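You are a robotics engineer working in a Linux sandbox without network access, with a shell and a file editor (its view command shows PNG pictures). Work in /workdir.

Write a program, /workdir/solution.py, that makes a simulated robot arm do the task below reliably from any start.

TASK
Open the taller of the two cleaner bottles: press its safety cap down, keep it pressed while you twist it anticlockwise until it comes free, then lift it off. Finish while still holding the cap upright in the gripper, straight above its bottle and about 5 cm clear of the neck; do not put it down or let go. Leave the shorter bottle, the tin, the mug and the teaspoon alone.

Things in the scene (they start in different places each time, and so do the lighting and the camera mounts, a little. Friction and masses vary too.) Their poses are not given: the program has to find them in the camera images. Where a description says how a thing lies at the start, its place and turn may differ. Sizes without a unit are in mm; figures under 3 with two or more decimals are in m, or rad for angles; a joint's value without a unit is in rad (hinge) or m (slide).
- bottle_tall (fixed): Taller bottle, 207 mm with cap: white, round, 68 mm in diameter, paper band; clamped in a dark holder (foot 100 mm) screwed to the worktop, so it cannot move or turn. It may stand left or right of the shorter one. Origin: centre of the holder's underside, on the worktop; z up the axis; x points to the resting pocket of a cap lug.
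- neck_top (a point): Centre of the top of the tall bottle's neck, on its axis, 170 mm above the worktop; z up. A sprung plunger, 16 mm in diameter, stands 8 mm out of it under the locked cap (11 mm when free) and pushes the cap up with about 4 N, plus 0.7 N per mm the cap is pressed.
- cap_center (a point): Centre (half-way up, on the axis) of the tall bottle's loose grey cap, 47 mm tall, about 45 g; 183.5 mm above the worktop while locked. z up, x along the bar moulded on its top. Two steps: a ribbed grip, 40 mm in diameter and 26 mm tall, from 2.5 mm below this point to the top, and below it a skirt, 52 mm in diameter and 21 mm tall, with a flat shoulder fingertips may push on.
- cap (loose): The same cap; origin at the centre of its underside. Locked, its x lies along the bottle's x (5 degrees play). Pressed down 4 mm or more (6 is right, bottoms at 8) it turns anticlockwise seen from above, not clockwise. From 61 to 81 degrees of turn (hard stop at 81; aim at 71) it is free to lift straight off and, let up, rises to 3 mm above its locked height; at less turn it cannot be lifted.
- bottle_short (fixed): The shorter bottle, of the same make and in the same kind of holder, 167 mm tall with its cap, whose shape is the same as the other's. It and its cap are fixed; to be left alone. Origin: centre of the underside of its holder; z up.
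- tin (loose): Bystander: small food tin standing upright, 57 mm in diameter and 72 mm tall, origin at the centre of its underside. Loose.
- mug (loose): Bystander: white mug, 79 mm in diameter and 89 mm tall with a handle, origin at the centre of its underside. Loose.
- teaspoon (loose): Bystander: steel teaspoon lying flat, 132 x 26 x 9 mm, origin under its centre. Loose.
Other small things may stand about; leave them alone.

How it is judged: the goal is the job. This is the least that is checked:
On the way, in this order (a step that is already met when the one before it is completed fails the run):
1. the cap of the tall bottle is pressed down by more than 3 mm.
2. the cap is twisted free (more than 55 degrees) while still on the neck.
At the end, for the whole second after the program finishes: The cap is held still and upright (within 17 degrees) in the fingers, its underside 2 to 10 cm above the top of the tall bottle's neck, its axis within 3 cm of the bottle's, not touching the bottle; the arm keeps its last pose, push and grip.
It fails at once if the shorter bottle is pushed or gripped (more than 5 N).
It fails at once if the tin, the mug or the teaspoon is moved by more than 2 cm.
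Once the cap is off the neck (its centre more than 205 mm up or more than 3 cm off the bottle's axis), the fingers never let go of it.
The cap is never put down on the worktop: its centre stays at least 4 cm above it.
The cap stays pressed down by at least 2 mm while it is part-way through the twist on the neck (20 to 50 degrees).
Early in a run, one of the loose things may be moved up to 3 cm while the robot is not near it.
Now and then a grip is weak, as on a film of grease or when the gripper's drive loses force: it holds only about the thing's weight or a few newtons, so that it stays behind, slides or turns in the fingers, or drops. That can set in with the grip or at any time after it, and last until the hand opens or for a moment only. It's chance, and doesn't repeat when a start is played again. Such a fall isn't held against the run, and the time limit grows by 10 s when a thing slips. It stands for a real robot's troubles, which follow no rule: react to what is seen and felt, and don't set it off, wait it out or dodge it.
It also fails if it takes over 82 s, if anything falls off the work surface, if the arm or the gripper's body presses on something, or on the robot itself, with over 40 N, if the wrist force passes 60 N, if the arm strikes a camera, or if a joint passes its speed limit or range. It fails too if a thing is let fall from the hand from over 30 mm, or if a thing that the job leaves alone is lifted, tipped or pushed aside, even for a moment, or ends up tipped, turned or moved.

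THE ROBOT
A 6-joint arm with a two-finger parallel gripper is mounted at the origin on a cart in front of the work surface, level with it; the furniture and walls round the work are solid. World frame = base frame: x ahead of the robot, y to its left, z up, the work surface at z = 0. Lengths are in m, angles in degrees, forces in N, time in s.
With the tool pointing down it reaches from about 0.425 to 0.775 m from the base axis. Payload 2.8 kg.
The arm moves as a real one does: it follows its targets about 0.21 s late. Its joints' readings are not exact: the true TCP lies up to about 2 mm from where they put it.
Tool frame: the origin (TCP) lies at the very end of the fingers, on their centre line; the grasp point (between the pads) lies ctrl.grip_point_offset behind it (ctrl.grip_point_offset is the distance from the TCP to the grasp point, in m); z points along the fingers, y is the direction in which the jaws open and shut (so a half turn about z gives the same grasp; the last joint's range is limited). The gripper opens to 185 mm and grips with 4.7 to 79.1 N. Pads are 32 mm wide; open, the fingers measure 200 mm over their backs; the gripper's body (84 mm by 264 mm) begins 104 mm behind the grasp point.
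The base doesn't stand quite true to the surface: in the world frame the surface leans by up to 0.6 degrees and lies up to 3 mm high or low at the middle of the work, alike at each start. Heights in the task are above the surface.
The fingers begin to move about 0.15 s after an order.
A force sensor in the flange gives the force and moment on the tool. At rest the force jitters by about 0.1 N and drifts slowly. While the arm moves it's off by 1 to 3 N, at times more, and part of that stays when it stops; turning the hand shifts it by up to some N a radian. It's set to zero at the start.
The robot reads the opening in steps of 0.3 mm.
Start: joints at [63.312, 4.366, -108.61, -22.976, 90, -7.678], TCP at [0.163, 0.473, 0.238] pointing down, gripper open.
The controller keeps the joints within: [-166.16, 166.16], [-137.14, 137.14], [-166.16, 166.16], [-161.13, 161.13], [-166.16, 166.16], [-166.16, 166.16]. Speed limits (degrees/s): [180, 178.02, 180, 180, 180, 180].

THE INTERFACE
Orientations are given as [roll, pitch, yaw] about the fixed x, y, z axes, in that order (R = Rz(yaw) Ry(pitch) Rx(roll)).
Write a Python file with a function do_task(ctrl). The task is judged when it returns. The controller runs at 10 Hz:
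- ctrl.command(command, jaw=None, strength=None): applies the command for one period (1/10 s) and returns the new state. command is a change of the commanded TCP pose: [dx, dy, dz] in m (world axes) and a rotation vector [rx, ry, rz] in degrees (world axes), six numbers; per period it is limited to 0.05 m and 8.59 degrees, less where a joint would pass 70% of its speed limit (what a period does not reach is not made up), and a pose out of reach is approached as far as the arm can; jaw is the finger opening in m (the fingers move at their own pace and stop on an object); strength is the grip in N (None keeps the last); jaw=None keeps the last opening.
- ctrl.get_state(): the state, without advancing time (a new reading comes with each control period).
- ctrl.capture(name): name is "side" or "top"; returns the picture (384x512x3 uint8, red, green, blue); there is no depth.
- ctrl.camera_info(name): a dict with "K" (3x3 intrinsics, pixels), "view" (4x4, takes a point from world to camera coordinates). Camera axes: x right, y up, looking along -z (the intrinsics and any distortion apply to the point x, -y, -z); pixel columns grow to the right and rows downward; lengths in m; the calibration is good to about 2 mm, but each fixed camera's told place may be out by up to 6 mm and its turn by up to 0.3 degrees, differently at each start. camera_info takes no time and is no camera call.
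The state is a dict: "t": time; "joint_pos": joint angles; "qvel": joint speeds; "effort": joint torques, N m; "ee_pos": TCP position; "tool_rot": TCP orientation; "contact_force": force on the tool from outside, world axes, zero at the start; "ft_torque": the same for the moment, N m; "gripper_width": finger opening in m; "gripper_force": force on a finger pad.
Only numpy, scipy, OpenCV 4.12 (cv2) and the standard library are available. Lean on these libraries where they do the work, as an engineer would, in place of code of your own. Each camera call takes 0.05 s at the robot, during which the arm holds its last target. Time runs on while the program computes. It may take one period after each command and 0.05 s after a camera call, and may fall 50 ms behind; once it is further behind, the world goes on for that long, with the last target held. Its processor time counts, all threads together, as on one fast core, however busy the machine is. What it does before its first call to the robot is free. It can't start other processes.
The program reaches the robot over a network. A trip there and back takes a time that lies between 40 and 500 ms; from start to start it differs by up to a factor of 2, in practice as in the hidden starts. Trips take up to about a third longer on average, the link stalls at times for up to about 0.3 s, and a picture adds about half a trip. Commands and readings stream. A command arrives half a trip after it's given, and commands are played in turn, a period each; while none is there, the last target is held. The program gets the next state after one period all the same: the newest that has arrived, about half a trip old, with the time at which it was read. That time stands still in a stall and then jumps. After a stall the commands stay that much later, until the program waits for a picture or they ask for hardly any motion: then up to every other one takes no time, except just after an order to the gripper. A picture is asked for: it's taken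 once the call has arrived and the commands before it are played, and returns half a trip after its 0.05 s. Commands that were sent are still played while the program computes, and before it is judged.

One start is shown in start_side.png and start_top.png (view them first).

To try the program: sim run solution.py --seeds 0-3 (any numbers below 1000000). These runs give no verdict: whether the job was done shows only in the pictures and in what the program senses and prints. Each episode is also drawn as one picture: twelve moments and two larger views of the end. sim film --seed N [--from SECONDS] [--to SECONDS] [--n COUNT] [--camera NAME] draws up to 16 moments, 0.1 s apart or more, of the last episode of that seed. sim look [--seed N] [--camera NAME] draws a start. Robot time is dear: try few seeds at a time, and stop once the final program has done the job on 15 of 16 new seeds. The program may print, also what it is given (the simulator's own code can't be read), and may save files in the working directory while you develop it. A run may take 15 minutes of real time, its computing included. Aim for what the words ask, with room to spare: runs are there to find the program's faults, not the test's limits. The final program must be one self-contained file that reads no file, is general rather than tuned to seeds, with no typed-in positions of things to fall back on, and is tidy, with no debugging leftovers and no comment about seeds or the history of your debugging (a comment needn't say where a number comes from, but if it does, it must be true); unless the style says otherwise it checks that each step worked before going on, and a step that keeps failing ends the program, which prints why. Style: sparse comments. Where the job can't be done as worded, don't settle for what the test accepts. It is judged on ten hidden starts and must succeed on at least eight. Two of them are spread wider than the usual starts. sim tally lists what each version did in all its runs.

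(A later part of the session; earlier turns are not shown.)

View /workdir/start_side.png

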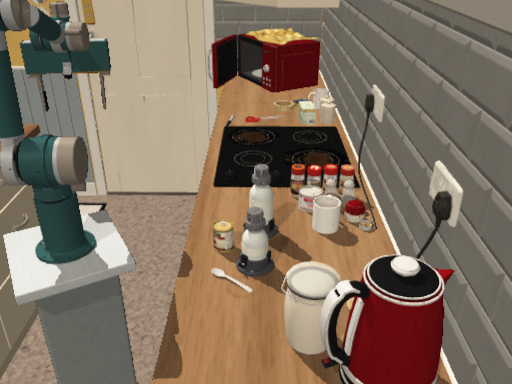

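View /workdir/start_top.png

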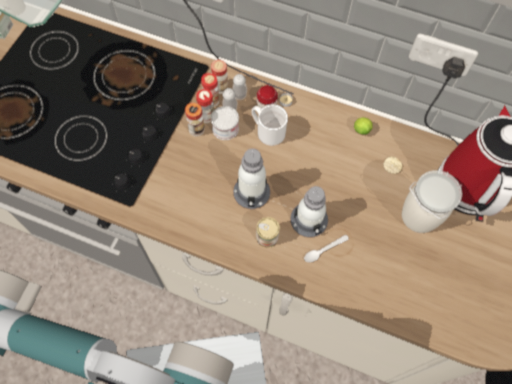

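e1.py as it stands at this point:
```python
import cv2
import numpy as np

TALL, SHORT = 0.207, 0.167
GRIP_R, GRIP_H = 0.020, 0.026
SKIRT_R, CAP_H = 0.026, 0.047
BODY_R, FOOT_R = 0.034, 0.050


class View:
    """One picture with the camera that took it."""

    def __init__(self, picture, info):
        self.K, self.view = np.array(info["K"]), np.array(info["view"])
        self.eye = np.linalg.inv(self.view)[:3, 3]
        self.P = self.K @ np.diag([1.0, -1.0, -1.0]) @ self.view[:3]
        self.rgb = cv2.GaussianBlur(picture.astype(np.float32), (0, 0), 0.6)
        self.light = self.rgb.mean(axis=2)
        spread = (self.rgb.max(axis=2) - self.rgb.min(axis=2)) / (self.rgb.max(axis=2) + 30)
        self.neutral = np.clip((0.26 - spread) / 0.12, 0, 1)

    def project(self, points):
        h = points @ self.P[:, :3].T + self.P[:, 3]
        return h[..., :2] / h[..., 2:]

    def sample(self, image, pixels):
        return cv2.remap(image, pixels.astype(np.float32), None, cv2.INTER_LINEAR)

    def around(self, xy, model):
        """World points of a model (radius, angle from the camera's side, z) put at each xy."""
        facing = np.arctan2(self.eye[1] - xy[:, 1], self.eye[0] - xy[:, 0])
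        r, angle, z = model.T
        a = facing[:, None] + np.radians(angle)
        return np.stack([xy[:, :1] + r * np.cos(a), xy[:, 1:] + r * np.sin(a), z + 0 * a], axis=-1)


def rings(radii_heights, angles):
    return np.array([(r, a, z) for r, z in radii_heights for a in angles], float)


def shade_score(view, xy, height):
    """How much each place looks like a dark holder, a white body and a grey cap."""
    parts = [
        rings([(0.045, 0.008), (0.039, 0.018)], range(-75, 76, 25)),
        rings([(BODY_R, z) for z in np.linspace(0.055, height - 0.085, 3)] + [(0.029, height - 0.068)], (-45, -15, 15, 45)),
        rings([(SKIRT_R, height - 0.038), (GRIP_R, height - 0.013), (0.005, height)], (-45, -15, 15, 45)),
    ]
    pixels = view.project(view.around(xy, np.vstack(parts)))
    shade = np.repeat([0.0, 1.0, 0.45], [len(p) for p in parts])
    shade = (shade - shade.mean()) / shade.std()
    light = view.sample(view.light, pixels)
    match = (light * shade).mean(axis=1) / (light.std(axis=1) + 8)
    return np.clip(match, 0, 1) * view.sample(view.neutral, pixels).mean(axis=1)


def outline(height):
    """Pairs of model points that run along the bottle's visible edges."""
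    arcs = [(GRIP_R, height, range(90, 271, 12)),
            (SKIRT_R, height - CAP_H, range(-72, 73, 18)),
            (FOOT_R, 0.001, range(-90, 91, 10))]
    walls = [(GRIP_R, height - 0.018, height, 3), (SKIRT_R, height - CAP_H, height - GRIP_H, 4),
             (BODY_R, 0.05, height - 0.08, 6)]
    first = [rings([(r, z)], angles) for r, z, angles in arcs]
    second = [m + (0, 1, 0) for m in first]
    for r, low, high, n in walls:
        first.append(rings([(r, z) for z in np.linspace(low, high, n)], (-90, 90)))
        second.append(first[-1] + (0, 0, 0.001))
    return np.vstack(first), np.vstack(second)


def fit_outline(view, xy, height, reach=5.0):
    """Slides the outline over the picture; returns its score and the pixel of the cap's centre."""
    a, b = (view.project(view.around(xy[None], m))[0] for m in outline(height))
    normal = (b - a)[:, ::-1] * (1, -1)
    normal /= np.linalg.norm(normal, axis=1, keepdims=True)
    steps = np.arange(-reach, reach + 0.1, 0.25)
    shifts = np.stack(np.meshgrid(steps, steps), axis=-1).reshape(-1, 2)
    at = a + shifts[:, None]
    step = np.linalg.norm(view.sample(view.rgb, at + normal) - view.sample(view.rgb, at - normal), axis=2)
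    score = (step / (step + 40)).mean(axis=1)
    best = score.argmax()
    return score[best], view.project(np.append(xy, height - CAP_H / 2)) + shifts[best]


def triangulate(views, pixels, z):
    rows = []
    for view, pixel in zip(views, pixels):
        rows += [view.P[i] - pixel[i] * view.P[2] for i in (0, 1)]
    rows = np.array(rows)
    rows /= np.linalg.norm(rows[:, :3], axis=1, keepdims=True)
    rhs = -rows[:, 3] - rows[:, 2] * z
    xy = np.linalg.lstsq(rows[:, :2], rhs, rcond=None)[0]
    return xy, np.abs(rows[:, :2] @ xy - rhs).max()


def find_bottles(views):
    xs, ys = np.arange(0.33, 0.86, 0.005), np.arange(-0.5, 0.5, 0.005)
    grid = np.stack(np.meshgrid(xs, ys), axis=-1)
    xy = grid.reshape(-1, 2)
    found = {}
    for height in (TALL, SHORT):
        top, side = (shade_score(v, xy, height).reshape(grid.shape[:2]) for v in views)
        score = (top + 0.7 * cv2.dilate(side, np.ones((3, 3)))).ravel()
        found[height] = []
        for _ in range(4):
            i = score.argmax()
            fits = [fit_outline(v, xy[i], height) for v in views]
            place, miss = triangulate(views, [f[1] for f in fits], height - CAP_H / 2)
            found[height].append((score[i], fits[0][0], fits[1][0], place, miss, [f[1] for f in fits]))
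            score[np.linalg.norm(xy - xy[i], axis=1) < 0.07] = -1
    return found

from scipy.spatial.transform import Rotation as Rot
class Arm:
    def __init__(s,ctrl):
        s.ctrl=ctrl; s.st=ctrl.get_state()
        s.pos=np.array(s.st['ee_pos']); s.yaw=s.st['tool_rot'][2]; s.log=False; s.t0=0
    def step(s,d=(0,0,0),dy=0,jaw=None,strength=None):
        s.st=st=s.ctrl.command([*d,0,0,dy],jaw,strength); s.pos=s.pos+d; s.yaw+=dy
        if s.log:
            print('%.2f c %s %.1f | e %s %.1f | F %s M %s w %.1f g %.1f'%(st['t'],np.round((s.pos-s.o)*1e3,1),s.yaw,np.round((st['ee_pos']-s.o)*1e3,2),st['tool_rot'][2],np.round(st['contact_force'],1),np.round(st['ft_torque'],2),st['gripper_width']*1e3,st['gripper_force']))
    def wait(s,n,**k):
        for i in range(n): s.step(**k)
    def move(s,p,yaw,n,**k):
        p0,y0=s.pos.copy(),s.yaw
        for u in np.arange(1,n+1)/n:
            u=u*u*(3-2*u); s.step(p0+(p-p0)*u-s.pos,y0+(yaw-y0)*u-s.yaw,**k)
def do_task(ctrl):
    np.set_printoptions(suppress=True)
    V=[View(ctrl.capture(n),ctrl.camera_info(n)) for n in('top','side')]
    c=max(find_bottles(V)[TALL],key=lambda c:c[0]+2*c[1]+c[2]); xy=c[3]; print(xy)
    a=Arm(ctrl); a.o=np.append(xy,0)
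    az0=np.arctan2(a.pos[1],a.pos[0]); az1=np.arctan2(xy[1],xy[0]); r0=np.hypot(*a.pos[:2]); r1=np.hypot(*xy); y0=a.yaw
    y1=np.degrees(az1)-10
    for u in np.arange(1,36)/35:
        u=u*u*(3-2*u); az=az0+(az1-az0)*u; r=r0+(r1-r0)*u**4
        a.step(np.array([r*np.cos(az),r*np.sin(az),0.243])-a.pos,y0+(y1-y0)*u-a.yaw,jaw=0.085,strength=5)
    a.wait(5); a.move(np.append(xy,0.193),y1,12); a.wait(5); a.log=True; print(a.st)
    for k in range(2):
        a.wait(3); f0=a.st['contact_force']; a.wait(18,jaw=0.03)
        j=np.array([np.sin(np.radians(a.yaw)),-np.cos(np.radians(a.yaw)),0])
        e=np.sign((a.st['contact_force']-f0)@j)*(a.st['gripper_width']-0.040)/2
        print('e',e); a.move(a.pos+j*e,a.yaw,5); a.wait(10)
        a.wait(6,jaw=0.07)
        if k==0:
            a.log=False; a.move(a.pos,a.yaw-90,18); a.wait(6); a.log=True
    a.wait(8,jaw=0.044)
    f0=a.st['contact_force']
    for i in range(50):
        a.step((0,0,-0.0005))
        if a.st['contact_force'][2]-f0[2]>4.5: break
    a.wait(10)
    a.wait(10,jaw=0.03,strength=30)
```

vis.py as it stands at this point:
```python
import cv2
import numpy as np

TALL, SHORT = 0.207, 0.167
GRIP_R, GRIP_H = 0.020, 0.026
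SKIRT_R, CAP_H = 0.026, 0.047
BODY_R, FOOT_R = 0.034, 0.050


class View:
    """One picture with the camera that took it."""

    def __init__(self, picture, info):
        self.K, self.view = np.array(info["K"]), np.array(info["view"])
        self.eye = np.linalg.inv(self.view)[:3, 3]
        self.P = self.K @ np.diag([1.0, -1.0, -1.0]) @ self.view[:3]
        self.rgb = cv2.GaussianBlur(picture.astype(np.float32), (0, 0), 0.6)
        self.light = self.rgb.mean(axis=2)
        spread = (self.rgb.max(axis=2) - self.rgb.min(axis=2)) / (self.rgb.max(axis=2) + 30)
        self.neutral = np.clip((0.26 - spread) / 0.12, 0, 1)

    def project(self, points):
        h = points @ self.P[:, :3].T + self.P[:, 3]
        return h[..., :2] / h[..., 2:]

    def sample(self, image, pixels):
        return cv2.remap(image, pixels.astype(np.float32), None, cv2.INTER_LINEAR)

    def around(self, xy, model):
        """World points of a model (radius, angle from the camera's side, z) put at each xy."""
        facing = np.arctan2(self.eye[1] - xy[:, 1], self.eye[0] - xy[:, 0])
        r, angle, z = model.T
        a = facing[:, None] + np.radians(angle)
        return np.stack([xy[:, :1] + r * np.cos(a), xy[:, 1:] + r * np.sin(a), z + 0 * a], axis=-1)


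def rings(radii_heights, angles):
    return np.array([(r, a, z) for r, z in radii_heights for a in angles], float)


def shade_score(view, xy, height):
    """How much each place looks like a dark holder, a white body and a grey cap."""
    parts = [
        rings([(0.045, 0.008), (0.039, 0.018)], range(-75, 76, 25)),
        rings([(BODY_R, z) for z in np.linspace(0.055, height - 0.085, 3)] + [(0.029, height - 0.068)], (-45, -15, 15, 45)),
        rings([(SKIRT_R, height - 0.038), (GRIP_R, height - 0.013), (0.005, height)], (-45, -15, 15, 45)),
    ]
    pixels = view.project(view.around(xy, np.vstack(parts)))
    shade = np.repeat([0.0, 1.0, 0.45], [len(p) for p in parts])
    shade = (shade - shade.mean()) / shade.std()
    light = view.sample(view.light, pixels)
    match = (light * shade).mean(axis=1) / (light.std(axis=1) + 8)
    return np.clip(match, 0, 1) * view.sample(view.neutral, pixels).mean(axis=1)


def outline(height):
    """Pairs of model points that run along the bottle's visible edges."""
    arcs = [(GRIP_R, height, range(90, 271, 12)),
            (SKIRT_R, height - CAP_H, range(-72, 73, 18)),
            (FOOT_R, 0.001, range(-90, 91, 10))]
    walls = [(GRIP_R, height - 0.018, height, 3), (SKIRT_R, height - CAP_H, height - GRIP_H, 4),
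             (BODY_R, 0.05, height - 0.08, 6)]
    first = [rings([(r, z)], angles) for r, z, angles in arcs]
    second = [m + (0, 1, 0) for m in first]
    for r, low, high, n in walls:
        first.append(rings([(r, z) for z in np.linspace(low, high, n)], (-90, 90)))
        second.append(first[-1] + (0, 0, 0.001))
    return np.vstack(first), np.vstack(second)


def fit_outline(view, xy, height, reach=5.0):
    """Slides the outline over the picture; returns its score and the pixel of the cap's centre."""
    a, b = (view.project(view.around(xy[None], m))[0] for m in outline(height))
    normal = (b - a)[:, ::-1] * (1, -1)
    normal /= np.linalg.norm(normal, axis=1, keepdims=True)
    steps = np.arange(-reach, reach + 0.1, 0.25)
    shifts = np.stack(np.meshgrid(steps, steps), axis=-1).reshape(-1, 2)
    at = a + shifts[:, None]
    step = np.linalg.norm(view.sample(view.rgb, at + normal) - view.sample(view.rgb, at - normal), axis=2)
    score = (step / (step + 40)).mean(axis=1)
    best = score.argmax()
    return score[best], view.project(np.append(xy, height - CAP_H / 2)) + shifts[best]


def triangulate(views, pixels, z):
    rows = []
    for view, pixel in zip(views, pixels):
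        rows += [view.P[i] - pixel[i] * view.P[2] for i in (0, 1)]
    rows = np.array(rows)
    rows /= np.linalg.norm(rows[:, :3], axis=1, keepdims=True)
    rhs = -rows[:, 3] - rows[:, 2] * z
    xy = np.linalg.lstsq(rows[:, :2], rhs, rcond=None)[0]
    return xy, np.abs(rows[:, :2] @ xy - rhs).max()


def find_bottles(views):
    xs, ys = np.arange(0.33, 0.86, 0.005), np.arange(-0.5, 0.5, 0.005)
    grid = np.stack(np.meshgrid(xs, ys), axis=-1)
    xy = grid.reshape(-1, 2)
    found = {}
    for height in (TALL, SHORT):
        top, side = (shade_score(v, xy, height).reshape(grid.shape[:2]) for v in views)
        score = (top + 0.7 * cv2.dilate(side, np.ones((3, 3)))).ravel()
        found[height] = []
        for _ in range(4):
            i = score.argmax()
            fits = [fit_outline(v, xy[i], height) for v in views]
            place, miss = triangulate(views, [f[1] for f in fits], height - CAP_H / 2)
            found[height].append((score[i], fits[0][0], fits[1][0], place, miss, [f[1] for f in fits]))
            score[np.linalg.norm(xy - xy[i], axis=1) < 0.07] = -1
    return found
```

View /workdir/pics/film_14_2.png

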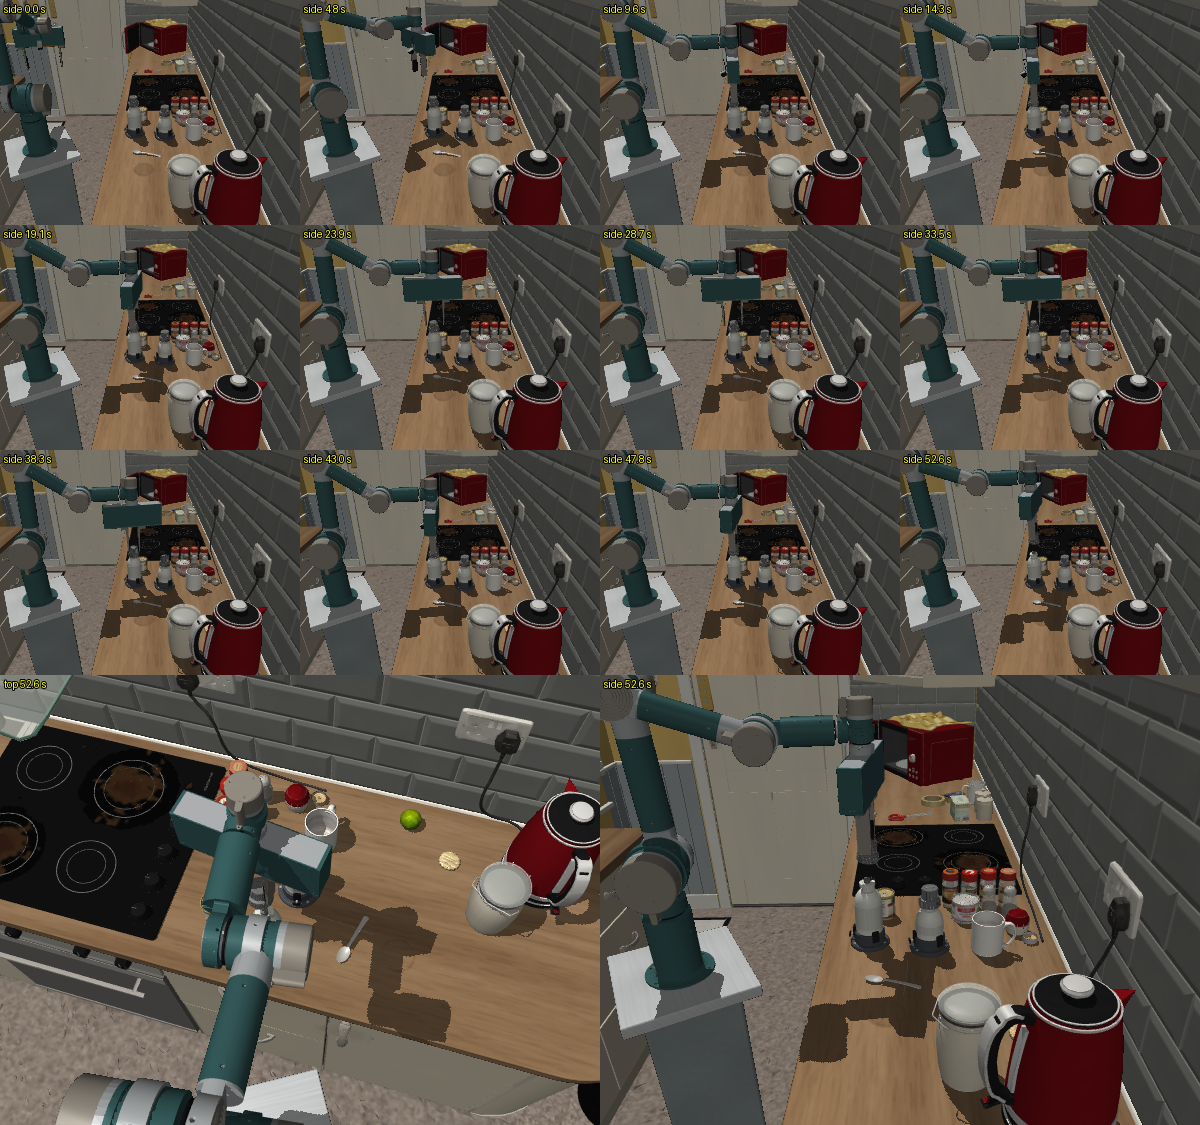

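```bash
cd /workdir; python3 - <<'E'
s=open('e1.py').read()
i=s.index("a.log=True; print(a.st)")
s=s[:i].replace("0.193","0.165").replace("jaw=0.085","jaw=0.095")+'''p0=a.pos.copy(); ims=[]
    for k in range(2):
        j=np.array([np.sin(np.radians(a.yaw)),-np.cos(np.radians(a.yaw)),0]); ms=[]
        for off in (-10,-5,0,5,10,15):
            a.move(p0+j*off*1e-3,a.yaw,4,jaw=0.095); a.wait(9); s0=a.st; a.wait(12,jaw=0.03); s1=a.st
            dF=s1['contact_force']-s0['contact_force']; dM=s1['ft_torque']-s0['ft_torque']
            print(k,off,'pos %.2f -> %.2f'%((s0['ee_pos']-p0)@j*1e3,(s1['ee_pos']-p0)@j*1e3),'F',dF.round(1),'Fj %.1f'%(dF@j),'Mj %.2f'%(dM@np.cross(j,[0,0,1])),'w %.1f g %.1f'%(s1['gripper_width']*1e3,s1['gripper_force']),
             'est %.1f'%(1e3*((s1['ee_pos']-p0)@j+np.sign(dF@j)*(s1['gripper_width']-0.052)/2)))
            if k==1:
                u,v=V[1].project(np.append(xy,.19)).astype(int); ims.append(cv2.resize(ctrl.capture('side')[v-50:v+35,u-25:u+25],None,fx=6,fy=6,interpolation=cv2.INTER_CUBIC))
            a.wait(2,jaw=0.095)
        a.move(p0,a.yaw-90*(k==0),16); a.wait(3)
    cv2.imwrite('z.png',np.hstack(ims)[...,::-1])
'''
open('e3.py','w').write(s)
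E
sim run e3.py --seeds 2
```

View /workdir/z.png

```text
seed 2: ran (51.06 s, 0.39 s of it while the program computed)
  peaks (forces smoothed over 0.04 s; joint_speed as a share of its limit): {'wrist_N': 13.12, 'joint_speed': 0.46}
  printed:
    [ 0.45129325 -0.11846451]
    0 -10 pos -9.87 -> -8.83 F [-6.2 -7.2  1.1] Fj 9.1 Mj 2.51 w 79.8 g 5.0 est 5.1
    0 -5 pos -6.23 -> -3.23 F [-4.6 -8.2  0.9] Fj 9.3 Mj 2.48 w 68.5 g 5.0 est 5.0
    0 0 pos -0.90 -> 2.49 F [-6.4 -7.9  1.2] Fj 9.9 Mj 2.48 w 57.0 g 5.0 est 5.0
    0 5 pos 3.89 -> 5.16 F [-3.2 -0.8  1.1] Fj 2.1 Mj 0.60 w 52.1 g 5.0 est 5.2
    0 10 pos 9.12 -> 8.37 F [5.4 7.7 1.6] Fj -9.3 Mj -2.49 w 54.1 g 5.0 est 7.3
    0 15 pos 14.44 -> 12.69 F [3.7 9.1 1.7] Fj -9.9 Mj -2.48 w 62.8 g 5.0 est 7.3
    1 -10 pos -9.40 -> -9.41 F [-8.3  6.6  6.2] Fj 10.3 Mj 2.66 w 74.6 g 5.0 est 1.9
    1 -5 pos -5.42 -> -4.41 F [-9.1  4.3  5.1] Fj 10.1 Mj 2.59 w 64.5 g 5.0 est 1.8
    1 0 pos -0.23 -> 0.65 F [-9.2  3.8  5.2] Fj 9.9 Mj 2.57 w 54.4 g 5.0 est 1.9
    1 5 pos 4.23 -> 4.92 F [ 1.   0.4 -1.3] Fj -0.8 Mj -0.09 w 52.1 g 5.0 est 4.9
    1 10 pos 9.75 -> 9.58 F [ 9.  -3.5 -8.3] Fj -9.6 Mj -2.21 w 59.0 g 4.9 est 6.1
    1 15 pos 14.50 -> 14.66 F [ 9.4 -3.6 -8.2] Fj -10.0 Mj -2.19 w 69.4 g 5.0 est 6.0
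seed 2 drawn, picture: /workdir/pics/film_15_2.png
1 run
```

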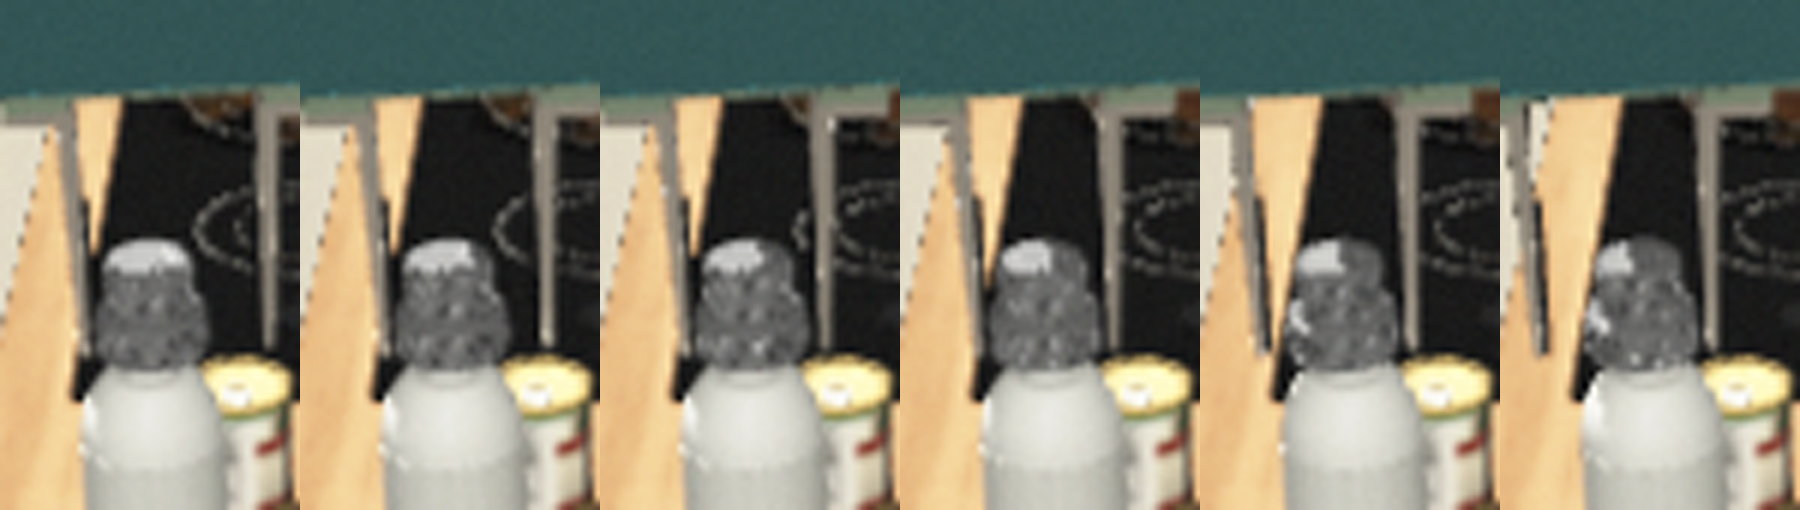

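```bash
cd /workdir; python3 - <<'E'
v=open('vis.py').read()
v=v[v.index('class View'):v.index('def triangulate')]
head='''"""Opens the press-and-twist cap of the taller bottle and holds it above the neck."""
import cv2
import numpy as np

TALL, SHORT, NECK_TOP = 0.207, 0.167, 0.170
GRIP_R, GRIP_H = 0.020, 0.026
SKIRT_R, CAP_H = 0.026, 0.047
BODY_R, FOOT_R = 0.034, 0.050
SHOULDER_Z = TALL - GRIP_H

TRAVEL_Z, TRAVEL_RADIUS = 0.243, 0.46
PROBE_Z, PROBE_OFFSET = 0.167, 0.008
JAW_WIDE, JAW_SHOULDER, JAW_SHUT = 0.100, 0.045, 0.030
LIGHT_GRIP, FIRM_GRIP = 4.7, 30.0
PRESS, FREE_TURN, STOP_TORQUE = 0.006, 71.0, 0.35
CLEARANCE = 0.050
WRIST_START, WRIST_END = 110.0, -155.0
UP = np.array([0.0, 0.0, 1.0])


class Failure(Exception):
    pass


'''
rest='''def triangulate(views, pixels, z):
    rows = np.array([v.P[i] - pixel[i] * v.P[2] for v, pixel in zip(views, pixels) for i in (0, 1)])
    rows /= np.linalg.norm(rows[:, :3], axis=1, keepdims=True)
    return np.linalg.lstsq(rows[:, :2], -rows[:, 3] - rows[:, 2] * z, rcond=None)[0]


def candidates(views, height):
    """The best few (score, xy) for a bottle of this height."""
    grid = np.stack(np.meshgrid(np.arange(0.30, 0.82, 0.005), np.arange(-0.6, 0.4, 0.005)), axis=-1)
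    xy = grid.reshape(-1, 2)
    top, side = (shade_score(v, xy, height).reshape(grid.shape[:2]) for v in views)
    shade = (top + 0.7 * cv2.dilate(side, np.ones((3, 3)))).ravel()
    found = []
    for _ in range(4):
        i = shade.argmax()
        edges, pixels = zip(*(fit_outline(v, xy[i], height) for v in views))
        found.append((shade[i] + 2 * edges[0] + edges[1], triangulate(views, pixels, height - CAP_H / 2)))
        shade[np.linalg.norm(xy - xy[i], axis=1) < 0.07] = -1
    return found


def choose_tall(views):
    """Explains the pictures by one tall and one short bottle; returns the tall one's xy, if that is clear."""
    shorts = candidates(views, SHORT)
    ranked = [(score + max(s for s, other in shorts if np.linalg.norm(other - xy) > 0.09), score, xy)
              for score, xy in candidates(views, TALL)]
    total, score, xy = max(ranked, key=lambda r: r[0])
    rival = max(t for t, _, other in ranked if np.linalg.norm(other - xy) > 0.05)
    return xy if score > 2.0 and total - rival > 0.15 else None


def find_tall_bottle(ctrl):
    for _ in range(3):
        xy = choose_tall([View(ctrl.capture(name), ctrl.camera_info(name)) for name in ("top", "side")])
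        if xy is not None:
            return xy
    raise Failure("the tall bottle cannot be made out in the pictures")


def wrap(degrees):
    return (degrees + 180) % 360 - 180


def ease(periods):
    u = np.arange(1, periods + 1) / periods
    return u * u * (3 - 2 * u)


class Arm:
    """Keeps the commanded pose (tool down) and the readings, which arrive late."""

    def __init__(self, ctrl):
        self.ctrl = ctrl
        self.readings = [ctrl.get_state()]
        self.target, self.target_yaw = self.pos.copy(), self.readings[0]["tool_rot"][2]

    pos = property(lambda self: self.readings[-1]["ee_pos"])
    width = property(lambda self: self.readings[-1]["gripper_width"])
    yaw = property(lambda self: self.target_yaw + wrap(self.readings[-1]["tool_rot"][2] - self.target_yaw))
    wrist = property(lambda self: self.readings[-1]["joint_pos"][5] - (self.target_yaw - self.yaw))

    @property
    def jaw_axis(self):
        a = np.radians(self.target_yaw)
        return np.array([np.sin(a), -np.cos(a), 0.0])

    def recent(self, key, n=3):
        return np.array([r[key] for r in self.readings[-n:]])

    def mean(self, key, n=3):
        return self.recent(key, n).mean(axis=0)

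    def step(self, shift=(0, 0, 0), turn=0.0, jaw=None, strength=None):
        state = self.ctrl.command([*shift, 0, 0, turn], jaw, strength)
        self.target, self.target_yaw = self.target + shift, self.target_yaw + turn
        if state["t"] > self.readings[-1]["t"]:
            self.readings.append(state)

    def move(self, pos=None, yaw=None, periods=5, **hand):
        start, start_yaw = self.target, self.target_yaw
        pos, yaw = start if pos is None else pos, start_yaw if yaw is None else yaw
        for u in ease(periods):
            self.step(start + (pos - start) * u - self.target, start_yaw + (yaw - start_yaw) * u - self.target_yaw, **hand)

    def wait(self, done, periods=30, **hand):
        for _ in range(periods):
            self.step(**hand)
            if done():
                return True
        return False

    def still(self):
        return np.ptp(self.recent("ee_pos"), axis=0).max() < 2e-4 and np.ptp(self.recent("joint_pos")[:, 5]) < 0.3

    def settle(self):
        # A picture is taken only once all commands are played, whatever the delay of the link.
        self.ctrl.capture("side")
        since = self.ctrl.get_state()["t"]
        self.wait(lambda: self.readings[-1]["t"] > since + 0.3 and self.still(), 15)

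    def arrive(self):
        if not self.wait(lambda: np.linalg.norm(self.pos - self.target) < 0.003
                         and abs(self.yaw - self.target_yaw) < 1 and self.still()):
            raise Failure("the arm does not reach its target")

    def open(self, jaw):
        if not self.wait(lambda: abs(self.width - jaw) < 0.0015, jaw=jaw):
            raise Failure("the fingers do not reach their opening")

    def close(self, strength):
        """Closes the fingers until they stop; returns the opening."""
        before = self.width
        self.wait(lambda: self.width < before - 0.002 and np.ptp(self.recent("gripper_width")) < 5e-4,
                  jaw=JAW_SHUT, strength=strength)
        return self.width

    def holds_cap(self):
        return abs(self.width - 2 * GRIP_R) < 0.003


def travel(arm, xy):
    """Swings round on a low, inner arc, clear of the cooker hood, and out to above the bottle."""
    (r0, a0), (r1, a1) = ((np.hypot(p[0], p[1]), np.arctan2(p[1], p[0])) for p in (arm.target, xy))
    z0, yaw0 = arm.target[2], arm.target_yaw
    yaw1 = yaw0 + np.degrees(a1 - a0) + arm.wrist - (WRIST_START - 90)
    for u in ease(35):
        r = np.interp(u, [0, 0.3, 0.75, 1], [r0, TRAVEL_RADIUS, min(TRAVEL_RADIUS, r1), r1])
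        a = a0 + (a1 - a0) * u
        pos = np.array([r * np.cos(a), r * np.sin(a), np.interp(u, [0, 0.3], [z0, TRAVEL_Z])])
        arm.step(pos - arm.target, yaw0 + (yaw1 - yaw0) * u - arm.target_yaw, jaw=JAW_WIDE, strength=LIGHT_GRIP)
    arm.arrive()


def centre_between_jaws(arm, centre):
    """Closes off centre, so that one finger stops on the skirt, from either side; returns the middle."""
    axis, touches = arm.jaw_axis, {}
    for _ in range(4):
        side = -1 if 1 in touches else 1
        arm.move(centre - side * PROBE_OFFSET * axis, periods=4, jaw=JAW_WIDE)
        arm.open(JAW_WIDE)
        arm.arrive()
        free = arm.mean("contact_force")
        gap = arm.close(LIGHT_GRIP) / 2 - SKIRT_R
        side = np.sign((arm.mean("contact_force", 2) - free) @ axis)
        along = arm.pos @ axis + side * gap
        arm.move(periods=3, jaw=JAW_WIDE)
        if gap < -0.003:
            raise Failure("the fingers do not find the cap's skirt")
        if gap > 0.001:
            touches[side] = along
        centre = centre + (np.mean([*touches.values()] or along) - centre @ axis) * axis
        if len(touches) == 2 and abs(touches[1] - touches[-1]) < 0.008:
            return centre
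    raise Failure("the touches on the cap's skirt do not agree")


def feel_axis(arm, xy):
    centre = np.append(xy, PROBE_Z)
    arm.move(centre, periods=12)
    centre = centre_between_jaws(arm, centre)
    arm.move(centre, arm.target_yaw - 90, periods=15)
    return centre_between_jaws(arm, centre)[:2]


def feel_shoulder(arm, xy, expected):
    """Lowers the fingertips along the grip onto the shoulder; returns its height and the free force."""
    above = np.append(xy, expected + 0.011)
    arm.move(np.append(xy, arm.target[2]), periods=3, jaw=JAW_WIDE)
    arm.move(above, periods=8)
    arm.arrive()
    arm.move(arm.target + (above - arm.pos) * (1, 1, 0), periods=2)
    arm.open(JAW_SHOULDER)
    free, first = arm.mean("contact_force")[2], len(arm.readings)
    while arm.target[2] > expected - 0.015:
        arm.step(-0.0004 * UP)
        if len(arm.readings) > first + 8:
            free = np.median(arm.recent("contact_force", 10)[:-2, 2])
        if (arm.recent("contact_force", 2)[:, 2] > free + 2.3).all() and arm.readings[-1]["gripper_force"] > 0.5:
            return arm.recent("ee_pos")[:2, 2].mean(), free
    raise Failure("the fingertips do not find the cap's shoulder")


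def grip(arm):
    for _ in range(3):
        arm.close(FIRM_GRIP)
        if arm.holds_cap() and arm.readings[-1]["gripper_force"] > FIRM_GRIP / 2:
            return
        arm.open(JAW_SHOULDER)
    raise Failure("the fingers get no firm grip on the cap")


def press(arm, shoulder, free):
    for _ in range(4):
        short = arm.pos[2] - (shoulder - PRESS)
        if abs(short) < 0.0006:
            break
        arm.move(arm.target - np.clip(short, -0.003, 0.005) * UP, periods=3)
        arm.settle()
    depth, force = shoulder - arm.pos[2], arm.mean("contact_force")[2] - free
    if not 0.0048 < depth < 0.0075 or force < 3:
        raise Failure(f"the cap does not press down ({depth * 1000:.1f} mm at {force:.1f} N)")


def twist(arm, brisk_turn):
    """Turns anticlockwise until the stop is felt, then eases back; False if the cap slips in the fingers."""
    start, free = arm.target_yaw, arm.mean("ft_torque")[2]
    while arm.yaw - start < FREE_TURN + 22 and arm.wrist > WRIST_END:
        arm.step(turn=2.5 if arm.target_yaw - start < brisk_turn else 0.6)
        if arm.mean("ft_torque", 2)[2] < free - STOP_TORQUE:
            arm.move(yaw=arm.yaw - 9, periods=5)
            arm.settle()
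            return True
    return False


def let_up(arm, shoulder, free):
    """Raises the cap slowly past its locked height; False if the lugs hold it back."""
    while arm.pos[2] < shoulder + 0.003:
        arm.step(0.0005 * UP)
        if arm.mean("contact_force", 2)[2] < free - 9:
            return False
    return True


def open_bottle(ctrl):
    xy = find_tall_bottle(ctrl)
    print('seen',xy)
    arm = Arm(ctrl)
    travel(arm, xy)
    xy0=xy
    xy = feel_axis(arm, xy)
    print('felt',(xy-xy0)*1e3,arm.readings[-1]['t'])
    shoulder, free = feel_shoulder(arm, xy, SHOULDER_Z)
    print('shoulder',shoulder,free,arm.readings[-1]['t'])
    grip(arm)
    arm.settle()
    press(arm, shoulder, free)
    print('pressed',shoulder-arm.pos[2],arm.mean('contact_force')[2]-free,arm.readings[-1]['t'])
    y=arm.yaw
    ok=twist(arm,FREE_TURN)
    print('twist',ok,arm.yaw-y,arm.readings[-1]['t'])
    ok=let_up(arm,shoulder,free)
    print('let up',ok,arm.readings[-1]['t'])
    if not ok: return
    arm.move(np.append(arm.target[:2], shoulder + NECK_TOP + CLEARANCE - (TALL - CAP_H)), periods=15)
    arm.settle()
    print('end',arm.width,arm.readings[-1]['gripper_force'])


def do_task(ctrl):
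    try:
        open_bottle(ctrl)
    except Failure as why:
        print("Stopped:", why)
'''
open('solution.py','w').write(head+v+rest)
E
cat > wrap.txt <<'E'

_main=do_task
def do_task(ctrl):
    import pickle,time,os
    class W:
        grip_point_offset=ctrl.grip_point_offset
        def __init__(s): s.log=[]; s.pics=[]; s.c=np.zeros(6)
        def get_state(s): return ctrl.get_state()
        def camera_info(s,n): return ctrl.camera_info(n)
        def capture(s,n):
            p=ctrl.capture(n); s.pics.append((ctrl.get_state()['t'],n,p)); return p
        def command(s,c,jaw=None,strength=None):
            c,jaw,strength=HOOK(s,c,jaw,strength)
            st=ctrl.command(c,jaw,strength); s.c=s.c+c; s.log.append((s.c,jaw,st)); return st
    w=W(); s0=ctrl.get_state()
    try: _main(w)
    finally:
        name='logs/%d.pkl'%(int(w.pics[0][2].sum())%100000); print(name)
        pickle.dump(dict(s0=s0,log=w.log,pics=w.pics,info={n:ctrl.camera_info(n) for n in('top','side')}),open(name,'wb'))
def HOOK(s,c,jaw,strength): return c,jaw,strength
E
cat > show.py <<'E'
import pickle,sys,numpy as np
np.set_printoptions(suppress=True,linewidth=200)
d=pickle.load(open('logs/%s.pkl'%sys.argv[1],'rb'));a,b,k=float(sys.argv[2]),float(sys.argv[3]),int(sys.argv[4])
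o=d['s0']['ee_pos']+d['log'][-1][0][:3];o[2]=0
for c,jaw,st in d['log'][::k]:
    if a<=st['t']<=b: print('%.2f c %s %.1f j %s| e %s %.1f | F %s M %s w %.1f g %.1f'%(st['t'],np.round((d['s0']['ee_pos']+c[:3]-o)*1e3,1),c[5]+d['s0']['tool_rot'][2],jaw,np.round((st['ee_pos']-o)*1e3,1),st['tool_rot'][2],np.round(st['contact_force'],1),np.round(st['ft_torque'],2),st['gripper_width']*1e3,st['gripper_force']))
E
mkdir -p logs; cat solution.py wrap.txt > dev.py; sim run dev.py --seeds 2-5
```

```text
seed 2: ran (47.86 s, 0.44 s of it while the program computed)
  peaks (forces smoothed over 0.04 s; joint_speed as a share of its limit): {'wrist_N': 18.93, 'joint_speed': 0.47}
  printed:
    seen [ 0.45129325 -0.11846451]
    felt [-6.18912956 -4.0286096 ] 22.375
    shoulder 0.18374214086213314 0.7039910821734452 29.4667
    pressed 0.005859903696803059 7.72021651390434 33.4583
    twist True 71.64339004175324 40.2583
    let up True 43.1917
    end 0.039456 32.808383351521094
    logs/9139.pkl
seed 3: ran (45.68 s, 0.45 s of it while the program computed)
  peaks (forces smoothed over 0.04 s; joint_speed as a share of its limit): {'wrist_N': 16.11, 'joint_speed': 0.47}
  printed:
    seen [ 0.61066531 -0.16252853]
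    felt [-2.580391    4.23718856] 21.5167
    shoulder 0.18422084064840583 -0.9936578705457628 28.175
    pressed 0.005678447454943197 8.485520169745854 31.5917
    twist True 74.95756955483867 38.325
    let up True 41.3667
    end 0.039456 32.695870297094274
    logs/79126.pkl
seed 4: ran (48.08 s, 0.52 s of it while the program computed)
  peaks (forces smoothed over 0.04 s; joint_speed as a share of its limit): {'wrist_N': 15.18, 'joint_speed': 0.47}
  printed:
    seen [ 0.52487392 -0.0190469 ]
    felt [3.42891985 0.77944262] 22.425
    shoulder 0.18334110912181886 0.7814925639291151 29.55
    pressed 0.005791926072465148 7.434801896658694 33.2667
    twist True 72.52721900904118 40.225
    let up True 43.4
    end 0.039456 33.2161744049975
    logs/42082.pkl
seed 5: ran (47.16 s, 0.45 s of it while the program computed)
  peaks (forces smoothed over 0.04 s; joint_speed as a share of its limit): {'wrist_N': 10.48, 'joint_speed': 0.47}
  printed:
    seen [0.59030814 0.02409159]
    felt [-0.06636532 -0.67905269] 21.8583
    shoulder 0.18401526771232718 -0.10573921405924666 28.625
    pressed 0.0057955983460333815 8.109072433803298 32.325
    twist True 74.83096842452089 39.7083
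    let up True 42.6083
    end 0.039456 32.33998102255988
    logs/12542.pkl
seed 2 drawn, picture: /workdir/pics/film_19_2.png
seed 3 drawn, picture: /workdir/pics/film_19_3.png
seed 4 drawn, picture: /workdir/pics/film_19_4.png
seed 5 drawn, picture: /workdir/pics/film_19_5.png
4 run
```

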